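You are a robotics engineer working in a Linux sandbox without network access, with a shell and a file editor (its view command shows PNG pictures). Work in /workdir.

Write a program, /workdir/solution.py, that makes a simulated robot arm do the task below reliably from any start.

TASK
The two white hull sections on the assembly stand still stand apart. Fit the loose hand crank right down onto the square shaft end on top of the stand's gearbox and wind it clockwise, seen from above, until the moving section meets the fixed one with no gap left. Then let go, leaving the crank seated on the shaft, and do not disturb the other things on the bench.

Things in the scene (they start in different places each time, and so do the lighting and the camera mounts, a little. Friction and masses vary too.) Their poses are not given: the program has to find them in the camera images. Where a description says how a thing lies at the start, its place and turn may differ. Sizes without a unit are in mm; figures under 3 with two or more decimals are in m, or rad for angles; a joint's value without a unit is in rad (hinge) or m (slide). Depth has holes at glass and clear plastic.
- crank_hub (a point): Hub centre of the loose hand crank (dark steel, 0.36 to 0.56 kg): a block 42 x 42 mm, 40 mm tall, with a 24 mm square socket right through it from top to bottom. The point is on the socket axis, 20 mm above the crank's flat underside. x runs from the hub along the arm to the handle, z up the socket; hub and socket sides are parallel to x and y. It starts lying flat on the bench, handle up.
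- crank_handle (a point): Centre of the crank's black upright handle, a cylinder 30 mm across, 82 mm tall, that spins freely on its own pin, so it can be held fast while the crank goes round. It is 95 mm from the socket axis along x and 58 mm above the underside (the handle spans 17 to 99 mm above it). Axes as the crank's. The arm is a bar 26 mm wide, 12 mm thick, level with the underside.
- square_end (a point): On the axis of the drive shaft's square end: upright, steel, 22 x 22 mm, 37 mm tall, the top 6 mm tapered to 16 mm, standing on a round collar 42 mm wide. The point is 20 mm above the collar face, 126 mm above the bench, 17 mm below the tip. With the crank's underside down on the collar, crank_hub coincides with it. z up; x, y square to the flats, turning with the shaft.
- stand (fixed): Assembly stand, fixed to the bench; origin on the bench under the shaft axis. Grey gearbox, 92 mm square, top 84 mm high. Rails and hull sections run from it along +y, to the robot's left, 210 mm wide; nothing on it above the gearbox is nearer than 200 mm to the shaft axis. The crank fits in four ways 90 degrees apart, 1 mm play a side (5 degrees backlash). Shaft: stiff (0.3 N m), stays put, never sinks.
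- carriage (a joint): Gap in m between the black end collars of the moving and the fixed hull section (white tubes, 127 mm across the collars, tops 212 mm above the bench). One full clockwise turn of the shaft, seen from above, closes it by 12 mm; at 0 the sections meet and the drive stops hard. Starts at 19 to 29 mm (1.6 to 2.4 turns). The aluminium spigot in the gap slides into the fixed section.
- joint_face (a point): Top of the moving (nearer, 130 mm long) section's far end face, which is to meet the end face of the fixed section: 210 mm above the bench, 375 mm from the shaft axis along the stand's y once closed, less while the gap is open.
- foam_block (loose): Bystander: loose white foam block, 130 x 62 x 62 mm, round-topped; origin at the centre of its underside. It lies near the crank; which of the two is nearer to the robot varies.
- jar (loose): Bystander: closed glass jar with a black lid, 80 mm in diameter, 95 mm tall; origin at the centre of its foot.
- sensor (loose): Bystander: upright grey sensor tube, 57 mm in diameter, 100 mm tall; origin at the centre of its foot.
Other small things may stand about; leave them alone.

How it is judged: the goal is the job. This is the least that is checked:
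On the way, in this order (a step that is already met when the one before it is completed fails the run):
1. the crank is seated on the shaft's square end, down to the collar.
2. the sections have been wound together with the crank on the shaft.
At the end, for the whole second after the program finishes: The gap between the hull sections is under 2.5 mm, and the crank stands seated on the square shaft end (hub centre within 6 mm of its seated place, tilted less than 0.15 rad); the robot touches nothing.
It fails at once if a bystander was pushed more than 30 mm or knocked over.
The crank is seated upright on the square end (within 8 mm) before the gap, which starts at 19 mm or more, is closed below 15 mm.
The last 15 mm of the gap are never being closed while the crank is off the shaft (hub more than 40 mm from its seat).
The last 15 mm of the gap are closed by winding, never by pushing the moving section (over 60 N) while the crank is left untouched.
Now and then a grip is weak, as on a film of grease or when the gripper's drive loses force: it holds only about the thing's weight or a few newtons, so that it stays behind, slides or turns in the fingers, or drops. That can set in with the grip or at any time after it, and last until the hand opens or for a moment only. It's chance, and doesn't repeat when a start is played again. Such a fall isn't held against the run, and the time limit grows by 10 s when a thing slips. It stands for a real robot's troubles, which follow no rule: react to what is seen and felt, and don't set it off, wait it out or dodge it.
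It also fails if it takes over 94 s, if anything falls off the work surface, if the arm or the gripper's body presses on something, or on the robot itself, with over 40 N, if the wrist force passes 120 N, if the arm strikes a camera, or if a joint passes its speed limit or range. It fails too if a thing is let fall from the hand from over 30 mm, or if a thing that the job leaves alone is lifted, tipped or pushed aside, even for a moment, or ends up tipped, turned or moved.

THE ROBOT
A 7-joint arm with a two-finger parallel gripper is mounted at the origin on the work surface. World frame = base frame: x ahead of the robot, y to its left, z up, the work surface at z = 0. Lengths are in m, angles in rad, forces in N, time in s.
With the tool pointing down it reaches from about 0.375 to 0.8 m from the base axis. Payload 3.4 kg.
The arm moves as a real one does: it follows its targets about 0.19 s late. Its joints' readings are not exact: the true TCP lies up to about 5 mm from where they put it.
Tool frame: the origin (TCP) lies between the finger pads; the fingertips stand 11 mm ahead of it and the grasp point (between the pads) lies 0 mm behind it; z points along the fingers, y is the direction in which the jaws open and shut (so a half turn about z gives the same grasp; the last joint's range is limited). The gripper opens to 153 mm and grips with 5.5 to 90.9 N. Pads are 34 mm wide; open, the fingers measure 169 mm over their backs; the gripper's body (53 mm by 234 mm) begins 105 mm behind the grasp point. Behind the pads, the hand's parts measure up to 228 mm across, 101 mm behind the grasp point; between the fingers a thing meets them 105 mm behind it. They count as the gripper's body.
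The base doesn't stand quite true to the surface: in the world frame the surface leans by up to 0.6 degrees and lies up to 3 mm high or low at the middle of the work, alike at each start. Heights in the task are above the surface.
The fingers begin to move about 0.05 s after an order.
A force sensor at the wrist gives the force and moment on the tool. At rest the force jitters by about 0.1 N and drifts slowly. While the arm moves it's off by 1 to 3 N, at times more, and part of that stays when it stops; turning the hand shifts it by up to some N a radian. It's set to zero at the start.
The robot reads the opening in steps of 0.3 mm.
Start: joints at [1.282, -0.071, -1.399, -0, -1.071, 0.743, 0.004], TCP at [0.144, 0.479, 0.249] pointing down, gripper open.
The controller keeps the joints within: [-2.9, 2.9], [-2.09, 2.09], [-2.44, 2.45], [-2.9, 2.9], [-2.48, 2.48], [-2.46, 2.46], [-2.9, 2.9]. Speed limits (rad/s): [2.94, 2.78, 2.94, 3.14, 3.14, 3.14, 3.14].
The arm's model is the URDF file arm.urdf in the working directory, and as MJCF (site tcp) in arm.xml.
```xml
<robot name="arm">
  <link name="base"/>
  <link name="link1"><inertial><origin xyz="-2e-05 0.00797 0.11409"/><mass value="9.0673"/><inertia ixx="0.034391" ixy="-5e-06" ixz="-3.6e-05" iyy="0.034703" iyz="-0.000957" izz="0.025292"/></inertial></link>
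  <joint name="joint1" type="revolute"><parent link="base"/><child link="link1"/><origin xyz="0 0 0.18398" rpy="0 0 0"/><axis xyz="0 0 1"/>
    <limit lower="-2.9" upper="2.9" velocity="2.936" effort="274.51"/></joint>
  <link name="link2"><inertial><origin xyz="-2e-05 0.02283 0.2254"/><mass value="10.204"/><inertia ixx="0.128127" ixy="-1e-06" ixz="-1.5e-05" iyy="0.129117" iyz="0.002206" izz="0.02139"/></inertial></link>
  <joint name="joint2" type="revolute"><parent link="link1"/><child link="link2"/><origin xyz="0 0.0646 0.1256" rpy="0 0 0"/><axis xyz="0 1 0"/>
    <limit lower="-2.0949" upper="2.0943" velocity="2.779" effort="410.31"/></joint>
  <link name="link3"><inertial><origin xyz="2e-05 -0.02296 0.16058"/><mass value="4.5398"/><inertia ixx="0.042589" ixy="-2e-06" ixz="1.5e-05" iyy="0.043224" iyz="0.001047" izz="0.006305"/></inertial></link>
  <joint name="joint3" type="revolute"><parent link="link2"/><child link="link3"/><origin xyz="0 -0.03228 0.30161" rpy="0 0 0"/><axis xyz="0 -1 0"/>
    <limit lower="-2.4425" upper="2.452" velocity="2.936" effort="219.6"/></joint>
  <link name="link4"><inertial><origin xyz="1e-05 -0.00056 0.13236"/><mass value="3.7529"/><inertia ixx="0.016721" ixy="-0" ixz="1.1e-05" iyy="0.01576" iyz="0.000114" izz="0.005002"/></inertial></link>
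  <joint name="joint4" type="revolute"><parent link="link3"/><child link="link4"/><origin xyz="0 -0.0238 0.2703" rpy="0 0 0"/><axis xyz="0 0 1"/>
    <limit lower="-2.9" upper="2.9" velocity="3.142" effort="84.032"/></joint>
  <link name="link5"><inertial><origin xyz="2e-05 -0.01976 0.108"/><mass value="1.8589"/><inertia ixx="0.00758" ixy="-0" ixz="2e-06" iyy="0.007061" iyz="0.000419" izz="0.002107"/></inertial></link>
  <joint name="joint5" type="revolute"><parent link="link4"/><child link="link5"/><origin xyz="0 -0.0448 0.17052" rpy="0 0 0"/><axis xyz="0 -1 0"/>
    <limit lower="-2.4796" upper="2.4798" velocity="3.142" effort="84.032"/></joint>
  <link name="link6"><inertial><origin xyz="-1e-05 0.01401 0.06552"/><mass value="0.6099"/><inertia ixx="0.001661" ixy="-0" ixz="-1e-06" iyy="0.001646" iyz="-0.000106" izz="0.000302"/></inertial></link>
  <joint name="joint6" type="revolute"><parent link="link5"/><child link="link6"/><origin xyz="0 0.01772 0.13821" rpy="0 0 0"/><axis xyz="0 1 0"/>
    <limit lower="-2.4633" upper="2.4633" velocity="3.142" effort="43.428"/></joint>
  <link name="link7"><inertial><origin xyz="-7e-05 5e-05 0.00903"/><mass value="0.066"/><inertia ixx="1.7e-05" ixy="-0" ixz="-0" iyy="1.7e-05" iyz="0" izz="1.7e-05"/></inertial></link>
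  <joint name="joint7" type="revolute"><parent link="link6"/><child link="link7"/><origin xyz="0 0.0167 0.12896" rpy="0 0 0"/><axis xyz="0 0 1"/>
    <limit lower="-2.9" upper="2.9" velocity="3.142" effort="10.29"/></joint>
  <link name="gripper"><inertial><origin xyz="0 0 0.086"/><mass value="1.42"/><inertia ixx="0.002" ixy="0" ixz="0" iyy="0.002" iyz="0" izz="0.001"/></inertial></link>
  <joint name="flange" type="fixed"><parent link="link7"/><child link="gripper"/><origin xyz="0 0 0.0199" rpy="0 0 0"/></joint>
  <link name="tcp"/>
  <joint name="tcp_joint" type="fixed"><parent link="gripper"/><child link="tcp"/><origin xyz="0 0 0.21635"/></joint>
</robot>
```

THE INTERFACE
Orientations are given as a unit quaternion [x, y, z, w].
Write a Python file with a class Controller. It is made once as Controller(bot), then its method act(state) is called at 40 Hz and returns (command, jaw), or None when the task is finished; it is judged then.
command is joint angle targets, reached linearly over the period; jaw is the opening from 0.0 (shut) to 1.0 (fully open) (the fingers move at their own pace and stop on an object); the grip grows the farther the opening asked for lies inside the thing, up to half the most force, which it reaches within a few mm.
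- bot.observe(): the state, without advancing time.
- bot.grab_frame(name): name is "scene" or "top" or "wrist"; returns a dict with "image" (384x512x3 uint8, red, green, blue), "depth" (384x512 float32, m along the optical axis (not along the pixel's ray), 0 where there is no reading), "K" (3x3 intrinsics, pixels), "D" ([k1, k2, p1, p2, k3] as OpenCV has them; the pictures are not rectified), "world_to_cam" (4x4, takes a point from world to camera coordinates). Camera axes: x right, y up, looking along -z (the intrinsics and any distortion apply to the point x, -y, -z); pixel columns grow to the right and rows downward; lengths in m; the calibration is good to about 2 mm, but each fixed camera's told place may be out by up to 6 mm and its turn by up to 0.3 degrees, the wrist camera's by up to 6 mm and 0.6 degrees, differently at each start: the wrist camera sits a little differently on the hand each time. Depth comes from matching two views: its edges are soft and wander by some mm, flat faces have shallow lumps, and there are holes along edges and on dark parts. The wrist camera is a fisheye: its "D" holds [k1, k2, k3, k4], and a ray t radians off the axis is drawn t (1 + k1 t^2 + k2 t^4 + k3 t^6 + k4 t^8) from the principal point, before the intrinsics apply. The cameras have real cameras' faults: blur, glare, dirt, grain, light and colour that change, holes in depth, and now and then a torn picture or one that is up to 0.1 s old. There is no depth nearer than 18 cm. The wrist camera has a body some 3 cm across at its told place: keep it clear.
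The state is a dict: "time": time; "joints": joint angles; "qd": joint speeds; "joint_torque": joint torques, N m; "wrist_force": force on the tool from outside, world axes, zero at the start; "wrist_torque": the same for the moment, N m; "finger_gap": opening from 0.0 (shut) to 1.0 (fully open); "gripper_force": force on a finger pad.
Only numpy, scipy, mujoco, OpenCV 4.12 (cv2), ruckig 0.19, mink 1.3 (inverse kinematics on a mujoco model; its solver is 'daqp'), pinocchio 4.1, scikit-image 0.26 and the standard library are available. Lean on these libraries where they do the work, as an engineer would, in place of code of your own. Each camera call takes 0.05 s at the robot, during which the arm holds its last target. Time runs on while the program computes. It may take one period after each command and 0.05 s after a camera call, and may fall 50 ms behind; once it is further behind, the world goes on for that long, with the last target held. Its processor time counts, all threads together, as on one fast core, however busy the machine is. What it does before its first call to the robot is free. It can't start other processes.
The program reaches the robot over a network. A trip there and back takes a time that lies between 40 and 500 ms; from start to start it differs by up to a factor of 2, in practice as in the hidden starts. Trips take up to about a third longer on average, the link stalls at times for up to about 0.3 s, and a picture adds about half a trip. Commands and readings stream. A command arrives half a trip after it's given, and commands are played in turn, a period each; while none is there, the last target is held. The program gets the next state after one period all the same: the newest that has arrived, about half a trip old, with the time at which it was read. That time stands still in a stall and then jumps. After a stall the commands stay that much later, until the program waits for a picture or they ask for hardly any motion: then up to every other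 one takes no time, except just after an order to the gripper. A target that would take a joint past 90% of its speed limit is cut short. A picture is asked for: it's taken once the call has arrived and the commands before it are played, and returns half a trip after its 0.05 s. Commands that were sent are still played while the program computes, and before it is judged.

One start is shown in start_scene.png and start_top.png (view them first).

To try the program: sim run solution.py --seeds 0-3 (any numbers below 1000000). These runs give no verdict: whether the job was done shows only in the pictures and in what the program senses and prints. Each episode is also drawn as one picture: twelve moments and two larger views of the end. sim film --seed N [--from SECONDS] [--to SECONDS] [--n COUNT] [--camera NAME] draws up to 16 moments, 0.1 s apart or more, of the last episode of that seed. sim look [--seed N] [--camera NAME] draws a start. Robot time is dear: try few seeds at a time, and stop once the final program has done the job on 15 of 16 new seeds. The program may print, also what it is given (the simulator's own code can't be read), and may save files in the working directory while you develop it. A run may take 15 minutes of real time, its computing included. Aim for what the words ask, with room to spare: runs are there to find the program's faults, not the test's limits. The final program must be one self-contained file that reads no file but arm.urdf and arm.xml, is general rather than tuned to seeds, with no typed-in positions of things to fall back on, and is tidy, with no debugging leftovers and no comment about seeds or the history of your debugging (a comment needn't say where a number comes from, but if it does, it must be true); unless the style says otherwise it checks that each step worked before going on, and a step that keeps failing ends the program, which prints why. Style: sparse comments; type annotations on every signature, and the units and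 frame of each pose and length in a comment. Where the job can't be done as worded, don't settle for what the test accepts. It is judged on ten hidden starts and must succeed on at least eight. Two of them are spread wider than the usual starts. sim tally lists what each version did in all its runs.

View /workdir/start_scene.png

View /workdir/start_top.png

```bash
cd /workdir; ls -la; cat arm.xml; sim --help; sim run --help; sim look --help; sim film --help; nproc; python -V
```

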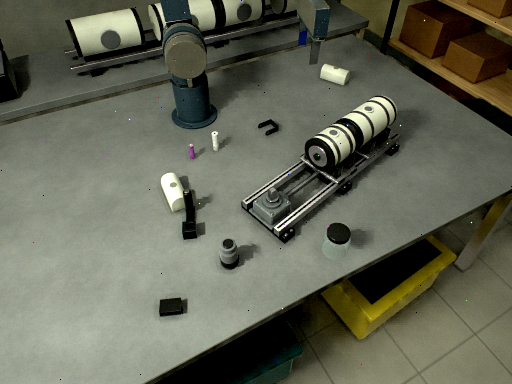

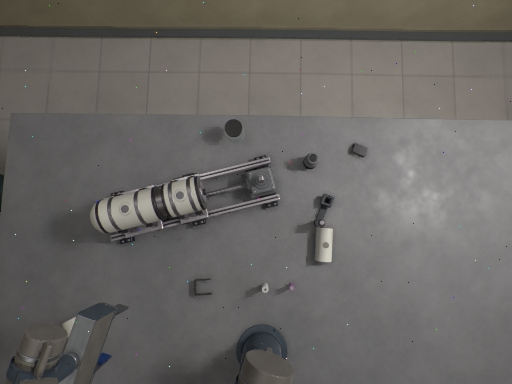

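```text
total 520
drwxr-xr-x  3 agent agent   4096 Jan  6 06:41 .
drwxr-xr-x 23 root  root    4096 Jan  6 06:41 ..
-rw-r--r--  1 agent agent   3488 Jan  1  1970 arm.urdf
-rw-r--r--  1 agent agent   2423 Jan  1  1970 arm.xml
drwxr-xr-x  2 agent agent   4096 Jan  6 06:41 pics
-rw-r--r--  1 agent agent 307414 Jan  1  1970 start_scene.png
-rw-r--r--  1 agent agent 200294 Jan  1  1970 start_top.png
<mujoco model="arm">
  <compiler angle="radian" eulerseq="XYZ"/>
  <worldbody>
    <body name="link1" pos="0 0 0.18398" euler="0 0 0">
      <joint name="joint1" axis="0 0 1" range="-2.9 2.9" armature="11.5"/>
      <inertial pos="-2e-05 0.00797 0.11409" mass="9.0673" fullinertia="0.034391 0.034703 0.025292 -5e-06 -3.6e-05 -0.000957"/>
      <body name="link2" pos="0 0.0646 0.1256" euler="0 0 0">
        <joint name="joint2" axis="0 1 0" range="-2.0949 2.0943" armature="19.7"/>
        <inertial pos="-2e-05 0.02283 0.2254" mass="10.204" fullinertia="0.128127 0.129117 0.02139 -1e-06 -1.5e-05 0.002206"/>
        <body name="link3" pos="0 -0.03228 0.30161" euler="0 0 0">
          <joint name="joint3" axis="0 -1 0" range="-2.4425 2.452" armature="10.8"/>
          <inertial pos="2e-05 -0.02296 0.16058" mass="4.5398" fullinertia="0.042589 0.043224 0.006305 -2e-06 1.5e-05 0.001047"/>
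          <body name="link4" pos="0 -0.0238 0.2703" euler="0 0 0">
            <joint name="joint4" axis="0 0 1" range="-2.9 2.9" armature="1.33"/>
            <inertial pos="1e-05 -0.00056 0.13236" mass="3.7529" fullinertia="0.016721 0.01576 0.005002 -0 1.1e-05 0.000114"/>
            <body name="link5" pos="0 -0.0448 0.17052" euler="0 0 0">
              <joint name="joint5" axis="0 -1 0" range="-2.4796 2.4798" armature="0.683"/>
              <inertial pos="2e-05 -0.01976 0.108" mass="1.8589" fullinertia="0.00758 0.007061 0.002107 -0 2e-06 0.000419"/>
              <body name="link6" pos="0 0.01772 0.13821" euler="0 0 0">
                <joint name="joint6" axis="0 1 0" range="-2.4633 2.4633" armature="0.244"/>
                <inertial pos="-1e-05 0.01401 0.06552" mass="0.6099" fullinertia="0.001661 0.001646 0.000302 -0 -1e-06 -0.000106"/>
                <body name="link7" pos="0 0.0167 0.12896" euler="0 0 0">
                  <joint name="joint7" axis="0 0 1" range="-2.9 2.9" armature="0.0309"/>
                  <inertial pos="-7e-05 5e-05 0.00903" mass="0.066" fullinertia="1.7e-05 1.7e-05 1.7e-05 -0 -0 0"/>
                  <body name="gripper" pos="0 0 0.0199" euler="0 0 0">
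                    <inertial pos="0 0 0.086" mass="1.42" diaginertia="0.002 0.002 0.001"/>
                    <site name="tcp" pos="0 0 0.21635"/>
                  </body>
                </body>
              </body>
            </body>
          </body>
        </body>
      </body>
    </body>
  </worldbody>
</mujoco>usage: sim [-h] {run,look,film,tally} ...

positional arguments:
  {run,look,film,tally}

options:
  -h, --help            show this help message and exit
usage: sim run [-h] [--seeds SEEDS] [--film] program

positional arguments:
  program

options:
  -h, --help     show this help message and exit
  --seeds SEEDS
  --film
usage: sim look [-h] [--seed SEED] [--camera CAMERA]

options:
  -h, --help       show this help message and exit
  --seed SEED
  --camera CAMERA
usage: sim film [-h] [--seed SEED] [--from START] [--to STOP] [--n N]
                [--camera CAMERA]

options:
  -h, --help       show this help message and exit
  --seed SEED
  --from START
  --to STOP
  --n N
  --camera CAMERA
4
Python 3.13.15
```

```bash
cd /workdir; for s in 1 2 3 4 5 6; do sim look --seed $s --camera top; done; sim look --seed 1 --camera wrist; ls pics; sim tally
```

```text
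picture: /workdir/pics/look_1.png
picture: /workdir/pics/look_2.png
picture: /workdir/pics/look_3.png
picture: /workdir/pics/look_4.png
picture: /workdir/pics/look_5.png
picture: /workdir/pics/look_6.png
picture: /workdir/pics/look_7.png
look_1.png
look_2.png
look_3.png
look_4.png
look_5.png
look_6.png
look_7.png
no runs yet
```

```bash
cd /workdir; python -c "
import cv2,numpy as np
im=[cv2.imread(f'pics/look_{i}.png') for i in range(1,8)]
print([i.shape for i in im])
cv2.imwrite('m.png',np.vstack([np.hstack(im[:3]),np.hstack(im[3:6])]))"
```

View /workdir/m.png

View /workdir/pics/look_7.png

```text
[(384, 512, 3), (384, 512, 3), (384, 512, 3), (384, 512, 3), (384, 512, 3), (384, 512, 3), (384, 512, 3)]
```

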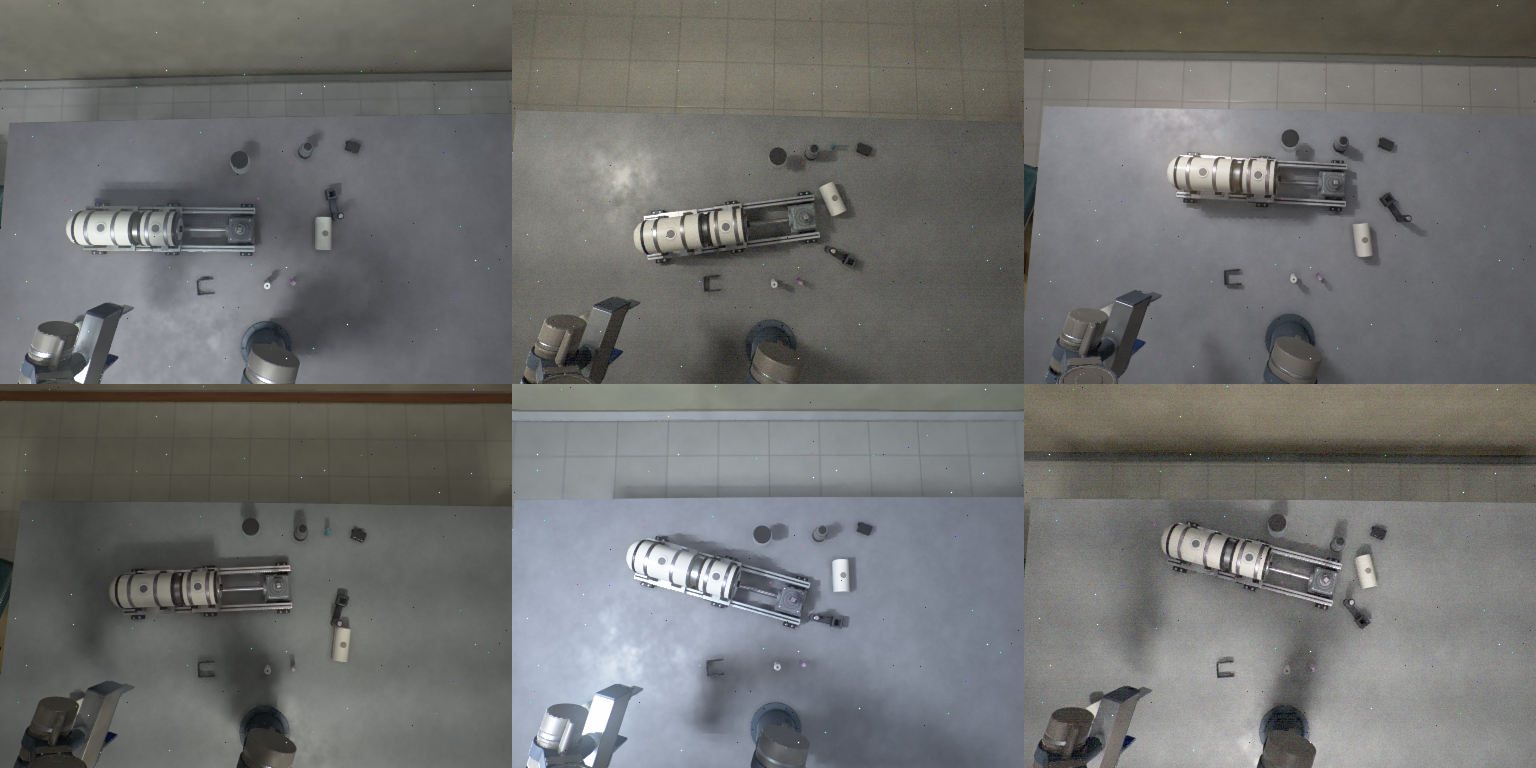

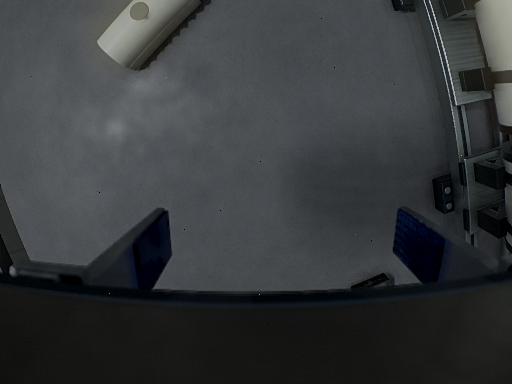

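```bash
cd /workdir; mkdir -p data; cat > grab.py <<'E'
import pickle, time, os, glob
class Controller:
    def __init__(s, bot):
        s.bot=bot
    def act(s, st):
        out={'st':st}
        for n in ('top','scene','wrist','top','scene'):
            f=s.bot.grab_frame(n); out.setdefault(n,[]).append(f); print(n, s.bot.observe()['time'])
        pickle.dump(out,open(f'data/start_{time.time_ns()}.pkl','wb'))
        return None
E
time sim run grab.py --seeds 0-11; ls data
```

```text
seed 0: ran (2.09 s, 0.09 s of it while the program computed)
  peaks (forces smoothed over 0.04 s; joint_speed as a share of its limit): {'wrist_N': 0.03, 'joint_speed': 0.0}
  printed:
    top 0.2083
    scene 0.35
    wrist 0.4833
    top 0.6167
    scene 0.7667
seed 1: ran (2.13 s, 0.09 s of it while the program computed)
  peaks (forces smoothed over 0.04 s; joint_speed as a share of its limit): {'wrist_N': 0.03, 'joint_speed': 0.0}
  printed:
    top 0.2083
    scene 0.35
    wrist 0.5
    top 0.6417
    scene 0.7917
seed 2: ran (2.02 s)
  peaks (forces smoothed over 0.04 s; joint_speed as a share of its limit): {'wrist_N': 0.03, 'joint_speed': 0.0}
  printed:
    top 0.1083
    scene 0.2583
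    wrist 0.4
    top 0.55
    scene 0.6917
seed 3: ran (2.28 s, 0.4 s of it while the program computed)
  peaks (forces smoothed over 0.04 s; joint_speed as a share of its limit): {'wrist_N': 0.03, 'joint_speed': 0.0}
  printed:
    top 0.4917
    scene 0.6083
    wrist 0.7333
    top 0.8417
    scene 0.9667
seed 4: ran (2.02 s)
  peaks (forces smoothed over 0.04 s; joint_speed as a share of its limit): {'wrist_N': 0.03, 'joint_speed': 0.0}
  printed:
    top 0.1167
    scene 0.2583
    wrist 0.4083
    top 0.55
    scene 0.6833
seed 5: ran (2.0 s)
  peaks (forces smoothed over 0.04 s; joint_speed as a share of its limit): {'wrist_N': 0.03, 'joint_speed': 0.0}
  printed:
    top 0.1167
    scene 0.2583
    wrist 0.4
    top 0.5417
    scene 0.675
seed 6: ran (2.11 s)
  peaks (forces smoothed over 0.04 s; joint_speed as a share of its limit): {'wrist_N': 0.03, 'joint_speed': 0.0}
  printed:
    top 0.125
    scene 0.2917
    wrist 0.45
    top 0.6083
    scene 0.775
seed 7: ran (1.97 s)
  peaks (forces smoothed over 0.04 s; joint_speed as a share of its limit): {'wrist_N': 0.03, 'joint_speed': 0.0}
  printed:
    top 0.1083
    scene 0.2417
    wrist 0.375
    top 0.5083
    scene 0.6417
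seed 8: ran (1.98 s, 0.08 s of it while the program computed)
  peaks (forces smoothed over 0.04 s; joint_speed as a share of its limit): {'wrist_N': 0.03, 'joint_speed': 0.0}
  printed:
    top 0.0917
    scene 0.3
    wrist 0.4167
    top 0.5333
    scene 0.6583
seed 9: ran (2.09 s)
  peaks (forces smoothed over 0.04 s; joint_speed as a share of its limit): {'wrist_N': 0.03, 'joint_speed': 0.0}
  printed:
    top 0.125
    scene 0.2833
    wrist 0.4417
    top 0.6
    scene 0.7583
seed 10: ran (2.02 s)
  peaks (forces smoothed over 0.04 s; joint_speed as a share of its limit): {'wrist_N': 0.03, 'joint_speed': 0.0}
  printed:
    top 0.1167
    scene 0.2583
    wrist 0.3917
    top 0.55
    scene 0.6917
seed 11: ran (1.93 s)
  peaks (forces smoothed over 0.04 s; joint_speed as a share of its limit): {'wrist_N': 0.03, 'joint_speed': 0.0}
  printed:
    top 0.1
    scene 0.2333
    wrist 0.3583
    top 0.4833
    scene 0.6083
12 run
start_1799217840268907680.pkl
start_1799217841979403726.pkl
start_1799217842983060154.pkl
start_1799217844883319502.pkl
start_1799217850139087629.pkl
start_1799217851815257467.pkl
start_1799217854878296596.pkl
start_1799217859778169393.pkl
start_1799217862658679883.pkl
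start_1799217865335064205.pkl
start_1799217867289284516.pkl
start_1799217870047215014.pkl

real	1m0.035s
user	0m0.052s
sys	0m0.018s
```

```bash
cd /workdir; i=0; for f in data/start_1*.pkl; do mv $f data/s$i.pkl; i=$((i+1)); done; cat > v.py <<'E'
import pickle,numpy as np,cv2,mujoco
np.set_printoptions(precision=4,suppress=True,linewidth=150)
m=mujoco.MjModel.from_xml_path('arm.xml');d=mujoco.MjData(m)
def fk(q):
    d.qpos[:]=q;mujoco.mj_kinematics(m,d);T=np.eye(4);T[:3,:3]=d.site_xmat[0].reshape(3,3);T[:3,3]=d.site_xpos[0];return T
def cloud(f,fish=False):
    u,v=np.meshgrid(np.arange(512.),np.arange(384.));p=np.stack([u,v],-1).reshape(-1,1,2)
    K=np.array(f['K'],float);D=np.array(f['D'],float)
    n=(cv2.fisheye.undistortPoints(p,K,D[:4]) if fish else cv2.undistortPoints(p,K,D)).reshape(384,512,2)
    z=f['depth'];P=np.stack([n[...,0]*z,-n[...,1]*z,-z],-1);T=np.linalg.inv(f['world_to_cam'])
    return P@T[:3,:3].T+T[:3,3]
E
python -c "
from v import *
for i in range(3):
    o=pickle.load(open(f'data/s{i}.pkl','rb'));print(o['st'])
    for n in ('top','scene','wrist'):
        f=o[n][0];print(n,list(f),f['K'],f['D'],np.linalg.inv(f['world_to_cam']),sep='\n')
    print(np.linalg.inv(fk(o['st']['joints']))@np.linalg.inv(f['world_to_cam']))
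    if i==0: print(fk(o['st']['joints']))
rows=[]
for i in range(3):
    o=pickle.load(open(f'data/s{i}.pkl','rb'));r=[]
    for n in ('top','scene','wrist'):
        f=o[n][0];P=cloud(f,n=='wrist');c=cv2.applyColorMap(np.clip((P[...,2]+.02)/.2*255,0,255).astype('u1'),cv2.COLORMAP_TURBO);c[f['depth']==0]=0;r.append(c)
    rows.append(np.hstack(r))
cv2.imwrite('m.png',np.vstack(rows))
"
```

View /workdir/m.png

```text
{'time': 0.0, 'joints': array([ 1.2817, -0.0705, -1.3995,  0.0001, -1.0712,  0.7428,  0.0037]), 'qd': array([-0.0017, -0.    ,  0.002 ,  0.0014,  0.0005,  0.0012,  0.0006]), 'joint_torque': array([ -0.136 , -37.0379,  41.2004,  -1.3964,   3.2325,   0.0447,   0.0047]), 'wrist_force': array([0., 0., 0.]), 'wrist_torque': array([ 0.0021, -0.0048,  0.0014]), 'gripper_force': 0.0, 'finger_gap': 0.9998691955526486}
top
['image', 'depth', 'K', 'D', 'world_to_cam']
[[313.32    0.    261.556]
 [  0.    312.928 193.364]
 [  0.      0.      1.   ]]
[-0.0529  0.0621  0.0002  0.0004 -0.021 ]
[[-0.0204  0.9932 -0.1145  0.4576]
 [-0.9998 -0.0203  0.0024  0.0148]
 [ 0.0001  0.1146  0.9934  1.297 ]
 [ 0.      0.      0.      1.    ]]
scene
['image', 'depth', 'K', 'D', 'world_to_cam']
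[[381.6    0.   261.5 ]
 [  0.   381.6  171.02]
 [  0.     0.     1.  ]]
[ 0.16 -0.22  0.    0.    0.  ]
[[ 0.4965 -0.6083  0.6193  1.3555]
 [ 0.868   0.3459 -0.3562 -0.4237]
 [ 0.0025  0.7144  0.6997  1.0017]
 [ 0.      0.      0.      1.    ]]
wrist
['image', 'depth', 'K', 'D', 'world_to_cam']
[[335.44   0.   255.5 ]
 [  0.   335.2  191.5 ]
 [  0.     0.     1.  ]]
[-0.012  0.     0.     0.   ]
[[ 0.9573  0.282   0.0635  0.1424]
 [-0.2891  0.9332  0.2137  0.5539]
 [ 0.001  -0.2229  0.9748  0.4464]
 [ 0.      0.      0.      1.    ]]
[[ 0.0005 -0.9752 -0.2215 -0.0716]
 [-1.     -0.0007  0.0009  0.0235]
 [-0.0011  0.2215 -0.9752 -0.1977]
 [ 0.      0.      0.      1.    ]]
[[-0.2886 -0.9574 -0.0005  0.1442]
 [-0.9574  0.2886 -0.0014  0.4783]
 [ 0.0015  0.0001 -1.      0.2488]
 [ 0.      0.      0.      1.    ]]
{'time': 0.0, 'joints': array([ 1.2817, -0.0705, -1.3995,  0.0001, -1.0712,  0.7428,  0.0037]), 'qd': array([ 0.    ,  0.001 , -0.0002, -0.0009, -0.0006, -0.0012, -0.0001]), 'joint_torque': array([ -0.1315, -37.0405,  41.1953,  -1.4074,   3.2291,   0.0461,   0.0058]), 'wrist_force': array([0., 0., 0.]), 'wrist_torque': array([-0.0014, -0.002 , -0.003 ]), 'gripper_force': 0.0, 'finger_gap': 0.9998691955526486}
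top
['image', 'depth', 'K', 'D', 'world_to_cam']
[[313.32    0.    261.556]
 [  0.    312.928 193.364]
 [  0.      0.      1.   ]]
[-0.0529  0.0621  0.0002  0.0004 -0.021 ]
[[ 0.0233  0.9965 -0.0808  0.483 ]
 [-0.9997  0.0227 -0.0081  0.0153]
 [-0.0063  0.0809  0.9967  1.3025]
 [ 0.      0.      0.      1.    ]]
scene
['image', 'depth', 'K', 'D', 'world_to_cam']
[[381.6    0.   261.5 ]
 [  0.   381.6  171.02]
 [  0.     0.     1.  ]]
[ 0.16 -0.22  0.    0.    0.  ]
[[ 0.4744 -0.6282  0.6166  1.3709]
 [ 0.8802  0.3452 -0.3256 -0.4093]
 [-0.0083  0.6973  0.7168  1.0255]
 [ 0.      0.      0.      1.    ]]
wrist
['image', 'depth', 'K', 'D', 'world_to_cam']
[[335.44   0.   255.5 ]
 [  0.   335.2  191.5 ]
 [  0.     0.     1.  ]]
[-0.012  0.     0.     0.   ]
[[ 0.9573  0.282   0.0635  0.1424]
 [-0.2891  0.9332  0.2137  0.5539]
 [ 0.001  -0.2229  0.9748  0.4464]
 [ 0.      0.      0.      1.    ]]
[[ 0.0005 -0.9752 -0.2215 -0.0716]
 [-1.     -0.0007  0.0009  0.0235]
 [-0.0011  0.2215 -0.9752 -0.1977]
 [ 0.      0.      0.      1.    ]]
{'time': 0.0, 'joints': array([ 1.2817, -0.0705, -1.3995,  0.0001, -1.0712,  0.7428,  0.0037]), 'qd': array([ 0.0009,  0.0007,  0.0012, -0.0013,  0.0003,  0.0003,  0.0001]), 'joint_torque': array([ -0.1368, -37.0427,  41.1926,  -1.4027,   3.2293,   0.0431,  -0.0008]), 'wrist_force': array([0., 0., 0.]), 'wrist_torque': array([ 0.0005,  0.0028, -0.0015]), 'gripper_force': 0.0, 'finger_gap': 0.9998691955526486}
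top
['image', 'depth', 'K', 'D', 'world_to_cam']
[[313.32    0.    261.556]
 [  0.    312.928 193.364]
 [  0.      0.      1.   ]]
[-0.0529  0.0621  0.0002  0.0004 -0.021 ]
[[ 0.0122  0.9938 -0.1102  0.4689]
 [-0.9995  0.0153  0.0269  0.0313]
 [ 0.0284  0.1098  0.9935  1.3038]
 [ 0.      0.      0.      1.    ]]
scene
['image', 'depth', 'K', 'D', 'world_to_cam']
[[381.6    0.   261.5 ]
 [  0.   381.6  171.02]
 [  0.     0.     1.  ]]
[ 0.16 -0.22  0.    0.    0.  ]
[[ 0.472  -0.6253  0.6215  1.3711]
 [ 0.8814  0.3511 -0.316  -0.3925]
 [-0.0206  0.6969  0.7169  1.0232]
 [ 0.      0.      0.      1.    ]]
wrist
['image', 'depth', 'K', 'D', 'world_to_cam']
[[335.44   0.   255.5 ]
 [  0.   335.2  191.5 ]
 [  0.     0.     1.  ]]
[-0.012  0.     0.     0.   ]
[[ 0.9573  0.282   0.0635  0.1424]
 [-0.2891  0.9332  0.2137  0.5539]
 [ 0.001  -0.2229  0.9748  0.4464]
 [ 0.      0.      0.      1.    ]]
[[ 0.0005 -0.9752 -0.2215 -0.0716]
 [-1.     -0.0007  0.0009  0.0235]
 [-0.0011  0.2215 -0.9752 -0.1977]
 [ 0.      0.      0.      1.    ]]
```

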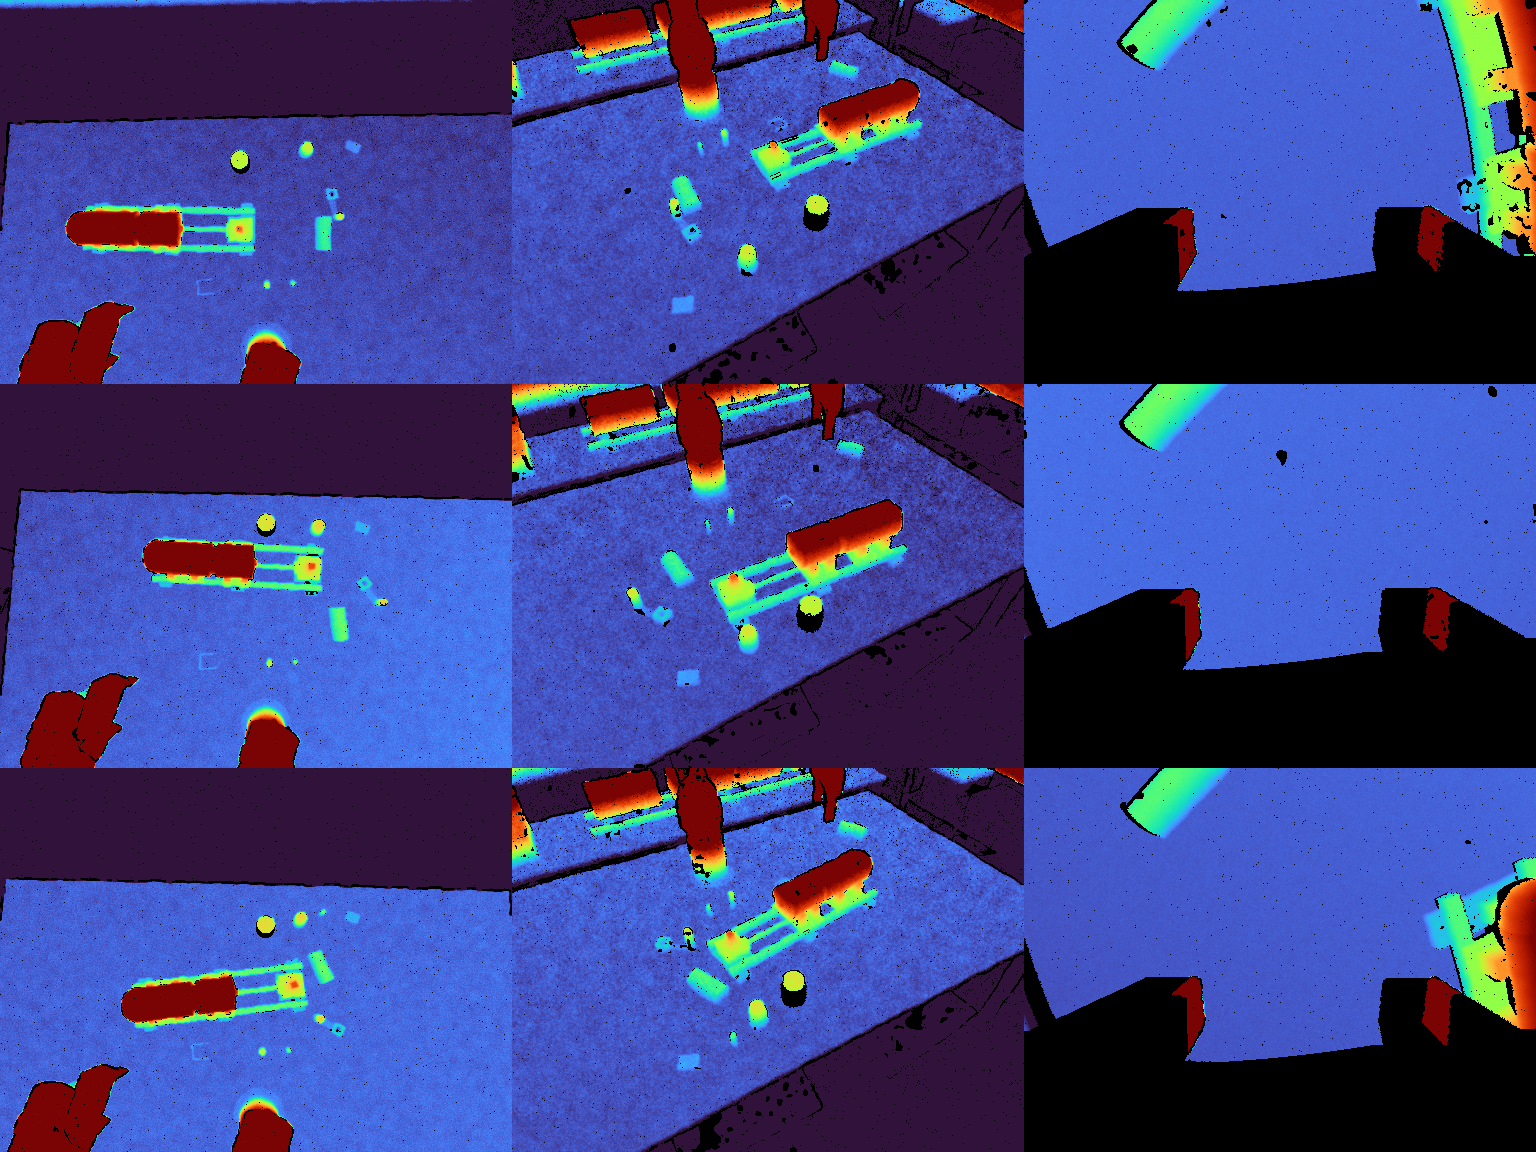

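```bash
cd /workdir; cat > t1.py <<'E'
from v import *
rows=[]
for i in range(12):
    o=pickle.load(open(f'data/s{i}.pkl','rb'));r=[]
    for n in ('top','scene'):
        P=np.vstack([cloud(f)[f['depth']>0] for f in o[n]])
        P=P[(P[:,0]>.2)&(P[:,0]<.85)&(abs(P[:,1])<.6)]
        s=abs(P[:,2])<.025
        for k in (.012,.008,.006):
            A=np.c_[P[:,:2],np.ones(len(P))];c=np.linalg.lstsq(A[s],P[s,2],rcond=None)[0];h=P[:,2]-A@c;s=abs(h)<k
        print(i,n,c,h[s].std())
        H=np.full((125,125),-1.);ix=((P[:,0]-.3)/.004).astype(int);iy=((P[:,1]+.38)/.004).astype(int);ok=(ix>=0)&(ix<125)&(iy>=0)&(iy<125)
        np.maximum.at(H,(ix[ok],iy[ok]),h[ok]);H=H[::-1,::-1]
        c=cv2.applyColorMap(np.clip((H+.01)/.15*255,0,255).astype('u1'),cv2.COLORMAP_TURBO);c[H==-1]=0;r.append(cv2.resize(c,None,fx=2.4,fy=2.4,interpolation=0))
    rows.append(np.hstack(r))
cv2.imwrite('m.png',np.vstack([np.hstack(rows[i:i+3]) for i in range(0,12,3)]))
E
python t1.py
```

View /workdir/m.png

```text
0 top [-0.0063  0.0021 -0.0017] 0.0025883258535120733
0 scene [-0.0036 -0.0003 -0.0012] 0.002657431713390802
1 top [-0.0035 -0.0053  0.0054] 0.00258008531995335
1 scene [-0.0016 -0.0035 -0.0034] 0.0027026416290719365
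2 top [-0.0016 -0.0014  0.0046] 0.0025795329149978408
2 scene [-0.0051  0.0025  0.0033] 0.0026940171309146267
3 top [-0.0044 -0.0005  0.0027] 0.0025331380518914073
3 scene [-0.0079  0.0021  0.0135] 0.0027123288551372617
4 top [-0.0042  0.0003 -0.0046] 0.0025820784759247144
4 scene [-0.0071 -0.0029  0.0097] 0.0026701659570580634
5 top [-0.0041 -0.0011  0.0002] 0.002551779913309814
5 scene [-0.0066 -0.0044  0.0036] 0.0026792614883635593
6 top [-0.0028 -0.0044 -0.0012] 0.0025702305550089435
6 scene [-0.0006 -0.      0.0027] 0.002706948455126934
7 top [ 0.0009 -0.0023 -0.0008] 0.0025346805525809147
7 scene [-0.006  -0.0011  0.008 ] 0.002637862018061545
8 top [-0.0045 -0.0035  0.0068] 0.0025645939706681552
8 scene [-0.0013 -0.0049 -0.0042] 0.002636745852543325
9 top [-0.0025 -0.0026 -0.0001] 0.0025795546123805113
9 scene [-0.0014  0.0029  0.0038] 0.0026654909181309688
10 top [-0.0049  0.0022  0.0004] 0.002596768161733882
10 scene [-0.0012  0.0012 -0.0005] 0.002680454524979746
11 top [-0.0069 -0.0027  0.0059] 0.002574571547614522
11 scene [-0.0069 -0.0026  0.003 ] 0.00267058396164814
```

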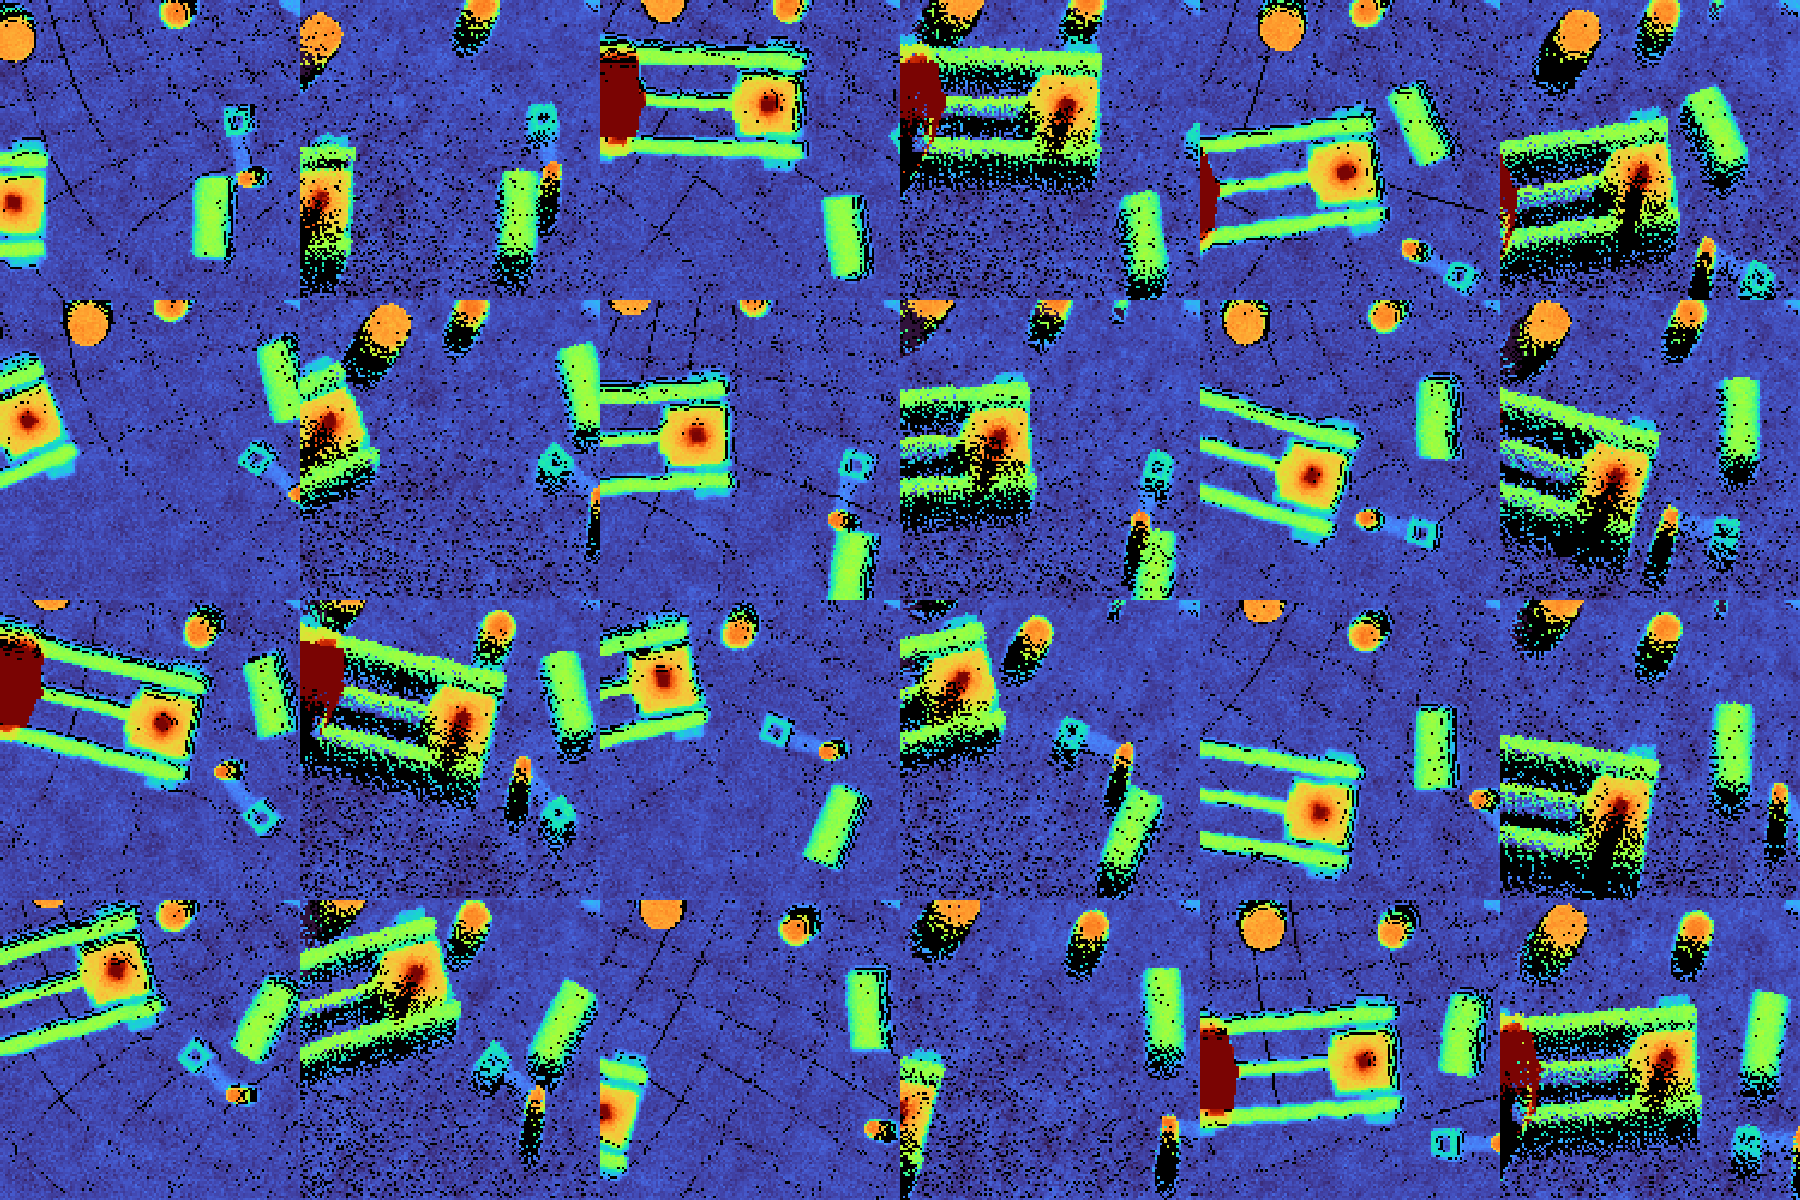

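```bash
cd /workdir; cat > core.py <<'E'
from __future__ import annotations

import math
from typing import Any, Generator

import cv2
import mink
import mujoco
import numpy as np
from ruckig import InputParameter, Ruckig, Trajectory
from scipy import ndimage, optimize

DT = 0.025
JAW_SPAN = 0.153

def wrap(a, period=2*math.pi):
    return (a + period/2) % period - period/2

def rot_z(a):
    c, s = math.cos(a), math.sin(a)
    return np.array([[c,-s,0],[s,c,0],[0,0,1.]])

def heading(a): return np.array([math.cos(a), math.sin(a), 0.])

class Arm:
    def __init__(self):
        self.model = mujoco.MjModel.from_xml_path("arm.xml")
        self.data = mujoco.MjData(self.model)
        self.config = mink.Configuration(self.model)
        self.tool = mink.FrameTask("tcp", "site", position_cost=1.0, orientation_cost=0.5)
        self.posture = mink.PostureTask(self.model, cost=[0,0,0,0,0.05,0,0])
        self.limits = [mink.ConfigurationLimit(self.model, min_distance_from_limits=0.03)]
    def fk(self, q):
        self.data.qpos[:] = q
        mujoco.mj_kinematics(self.model, self.data)
        T = np.eye(4); T[:3,:3] = self.data.site_xmat[0].reshape(3,3); T[:3,3] = self.data.site_xpos[0]
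        return T
    def ik(self, pose, q):
        T = np.eye(4); T[:3,:3] = rot_z(pose[3]) @ np.diag([1.,-1,-1]); T[:3,3] = pose[:3]
        self.tool.set_target(mink.SE3.from_matrix(T))
        rest = np.zeros(7); rest[4] = np.interp(math.hypot(*pose[:2]), [0.5,0.8], [-1.07,-0.5])
        self.posture.set_target(rest)
        self.config.update(q)
        for _ in range(2):
            v = mink.solve_ik(self.config, [self.tool, self.posture], 1.0, "daqp", damping=1e-6, limits=self.limits)
            self.config.integrate_inplace(v, 1.0)
        return self.config.q

class View:
    rays = {}
    def __init__(self, frame, fisheye):
        self.image, self.depth = frame["image"], frame["depth"]
        self.K, self.D = np.array(frame["K"], float), np.array(frame["D"], float)
        self.fisheye = fisheye
        self.to_cam = np.diag([1.,-1,-1,1]) @ frame["world_to_cam"]
        self.to_world = np.linalg.inv(self.to_cam)
    def cloud(self):
        key = self.K.tobytes()
        if key not in self.rays:
            rows, cols = self.depth.shape
            px = np.stack(np.meshgrid(np.arange(cols, dtype=float), np.arange(rows, dtype=float)), -1).reshape(-1,1,2)
            n = (cv2.fisheye.undistortPoints(px, self.K, self.D[:4]) if self.fisheye else cv2.undistortPoints(px, self.K, self.D))
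            self.rays[key] = np.c_[n[:,0], np.ones(len(n))].reshape(rows, cols, 3)
        ok = self.depth > 0
        return (self.rays[key][ok] * self.depth[ok][:,None]) @ self.to_world[:3,:3].T + self.to_world[:3,3]
    def project(self, pts):
        c = pts.reshape(-1,3) @ self.to_cam[:3,:3].T + self.to_cam[:3,3]
        n = (c[:,:2] / c[:,2:]).reshape(-1,1,2)
        return cv2.fisheye.distortPoints(n, self.K, self.D[:4]).reshape(*pts.shape[:-1], 2)

def fit_bench(pts):
    pts = pts[::7]
    A = np.c_[pts[:,:2], np.ones(len(pts))]
    near = np.abs(pts[:,2]) < 0.025
    for band in (0.012, 0.008, 0.005):
        plane = np.linalg.lstsq(A[near], pts[near,2], rcond=None)[0]
        near = np.abs(pts[:,2] - A @ plane) < band
    return plane

class HeightMap:
    CELL = 0.004
    LOW = np.array([0.1,-0.75]); SHAPE = (215, 400)
    def __init__(self, views):
        self.h = np.full(self.SHAPE, -1.0)
        for view in views:
            pts = view.cloud()
            idx = np.floor((pts[:,:2]-self.LOW)/self.CELL).astype(int)
            ok = np.all((idx>=0)&(idx<self.SHAPE), 1) & (pts[:,2]>-0.03) & (pts[:,2]<0.235)
            pts, idx = pts[ok], idx[ok]
            self.plane = fit_bench(pts)
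            np.maximum.at(self.h, tuple(idx.T), pts[:,2] - pts[:,:2] @ self.plane[:2] - self.plane[2])
        self.h[self.h==-1] = np.nan
    def at(self, xy):
        idx = np.floor((xy-self.LOW)/self.CELL).astype(int)
        return self.h[np.clip(idx[...,0],0,self.SHAPE[0]-1), np.clip(idx[...,1],0,self.SHAPE[1]-1)]
    def match(self, model, anchor):
        """model rows: x, y, lowest, highest"""
        with np.errstate(invalid="ignore"):
            cells = np.argwhere((self.h>anchor[2])&(self.h<anchor[3]))
        cells = cells[(cells.sum(1)%2)==0]
        spots = (cells+0.5)*self.CELL + self.LOW
        def scores(spots, yaw):
            R = rot_z(yaw)[:2,:2]
            h = self.at(spots[:,None] + (model[:,:2]-anchor[:2]) @ R.T)
            return (((h>model[:,2])&(h<model[:,3])) + 0.5*np.isnan(h)).mean(1)
        yaws = np.arange(0, 2*math.pi, math.radians(6))
        s = np.array([scores(spots, y) for y in yaws])
        i, j = np.unravel_index(s.argmax(), s.shape)
        grid = np.mgrid[-4:5,-4:5].reshape(2,-1).T*0.002 + spots[j]
        yaws = yaws[i] + np.radians(np.arange(-8,9))
        s = np.array([scores(grid, y) for y in yaws])
        w = np.exp((s-s.max())/0.02); w /= w.sum()
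        yaw = w.sum(1) @ yaws
        return np.r_[w.sum(0) @ grid - rot_z(yaw)[:2,:2] @ anchor[:2], wrap(yaw)], s.max()

def ring(x, y, r, n, lo, hi):
    return [(x+r*math.cos(a), y+r*math.sin(a), lo, hi) for a in np.arange(n)*2*math.pi/n]
def row(xs, ys, lo, hi):
    return [(x,y,lo,hi) for x in xs for y in ys]

CRANK_SHAPE = np.array(ring(0,0,0.017,16,0.024,0.05) + ring(0,0,0.037,12,-0.02,0.022)
    + ring(0.095,0,0.007,10,0.075,0.112) + ring(0.095,0,0.03,8,-0.02,0.07)
    + row((0.035,0.045,0.055,0.065),(-0.005,0.005),0.005,0.025) + row((0.04,0.06),(-0.026,0.026),-0.02,0.008))
CRANK_ANCHOR = np.array([0.095,0,0.08,0.112])
STAND_SHAPE = np.array(ring(0,0,0.005,6,0.12,0.16)+ring(0,0,0.02,8,0.09,0.125)+row((-0.036,0.036),(-0.036,0,0.036),0.07,0.1)
    + row((-0.035,0,0.035),(0.27,0.32,0.42,0.47,0.52),0.18,0.225)+row((-0.085,0.085),(0.27,0.32,0.42,0.47,0.52),-0.02,0.14)
    + row((-0.035,0.035),(0.1,0.14,0.18),-0.02,0.04) + row((0,),(0.1,0.14,0.18),0.04,0.08))
STAND_ANCHOR = np.array([0,0,0.125,0.16])
E
cat > t2.py <<'E'
from core import *
import pickle,time
np.set_printoptions(precision=3,suppress=True)
for i in range(12):
    o=pickle.load(open(f'data/s{i}.pkl','rb'))
    t=time.process_time();H=HeightMap([View(f,False) for f in o['top']]);t1=time.process_time()
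    c=H.match(CRANK_SHAPE,CRANK_ANCHOR);s=H.match(STAND_SHAPE,STAND_ANCHOR)
    print(i,c,s,np.hypot(*c[0][:2]).round(2),np.hypot(*s[0][:2]).round(2),round(t1-t,2),round(time.process_time()-t1,2))
a=Arm();q=o['st']['joints'];T=a.fk(q);p=np.r_[T[:3,3],math.atan2(T[1,0],T[0,0])];print(p)
t=time.process_time()
for k in range(101):
    q=a.ik(p+(np.array([.55,-.3,.03,-2])-p)*k/100,q)
print(q,a.fk(q),(time.process_time()-t)/100)
E
python t2.py
```

```text
0 (array([ 0.596, -0.275, -3.022]), np.float64(0.9913793103448276)) (array([ 0.462,  0.098, -0.027]), np.float64(1.0)) 0.66 0.47 0.51 0.37
1 (array([ 0.573, -0.389, -2.506]), np.float64(0.9827586206896551)) (array([ 0.626, -0.16 , -0.031]), np.float64(1.0)) 0.69 0.65 0.3 0.34
2 (array([ 0.341, -0.311,  1.054]), np.float64(0.9827586206896551)) (array([ 0.512, -0.122,  0.141]), np.float64(1.0)) 0.46 0.53 0.29 0.41
3 (array([ 0.536, -0.305, -2.227]), np.float64(0.9827586206896551)) (array([0.599, 0.075, 0.388]), np.float64(0.9907407407407407)) 0.62 0.6 0.33 0.35
4 (array([ 0.526, -0.305,  2.823]), np.float64(1.0)) (array([ 0.572, -0.04 ,  0.047]), np.float64(1.0)) 0.61 0.57 0.39 0.37
5 (array([ 0.412, -0.25 ,  1.29 ]), np.float64(0.9913793103448276)) (array([ 0.506, -0.066, -0.286]), np.float64(1.0)) 0.48 0.51 0.42 0.38
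6 (array([ 0.438, -0.313,  0.655]), np.float64(0.9827586206896551)) (array([ 0.595, -0.15 , -0.239]), np.float64(0.9907407407407407)) 0.54 0.61 0.39 0.35
7 (array([ 0.583, -0.171, -1.97 ]), np.float64(0.9827586206896551)) (array([0.668, 0.013, 0.23 ]), np.float64(0.9814814814814815)) 0.61 0.67 0.4 0.34
8 (array([ 0.395, -0.407,  0.736]), np.float64(0.9913793103448276)) (array([ 0.446, -0.08 , -0.163]), np.float64(1.0)) 0.57 0.45 0.26 0.37
9 (array([ 0.54 , -0.202, -2.324]), np.float64(0.9913793103448276)) (array([ 0.683, -0.072,  0.279]), np.float64(0.9907407407407407)) 0.58 0.69 0.31 0.36
10 (array([ 0.412, -0.43 ,  1.505]), np.float64(0.9396551724137931)) (array([ 0.446,  0.114, -0.229]), np.float64(1.0)) 0.6 0.46 0.2 0.32
11 (array([ 0.395, -0.286, -1.592]), np.float64(0.9913793103448276)) (array([ 0.531, -0.152,  0.074]), np.float64(1.0)) 0.49 0.55 0.18 0.31
[ 0.144  0.478  0.249 -1.864]
[-0.496  0.401 -1.342  0.    -0.83   0.569 -1.638] [[-0.416 -0.909  0.     0.55 ]
 [-0.909  0.416 -0.    -0.3  ]
 [-0.    -0.    -1.     0.03 ]
 [ 0.     0.     0.     1.   ]] 0.0006198875499999979
```

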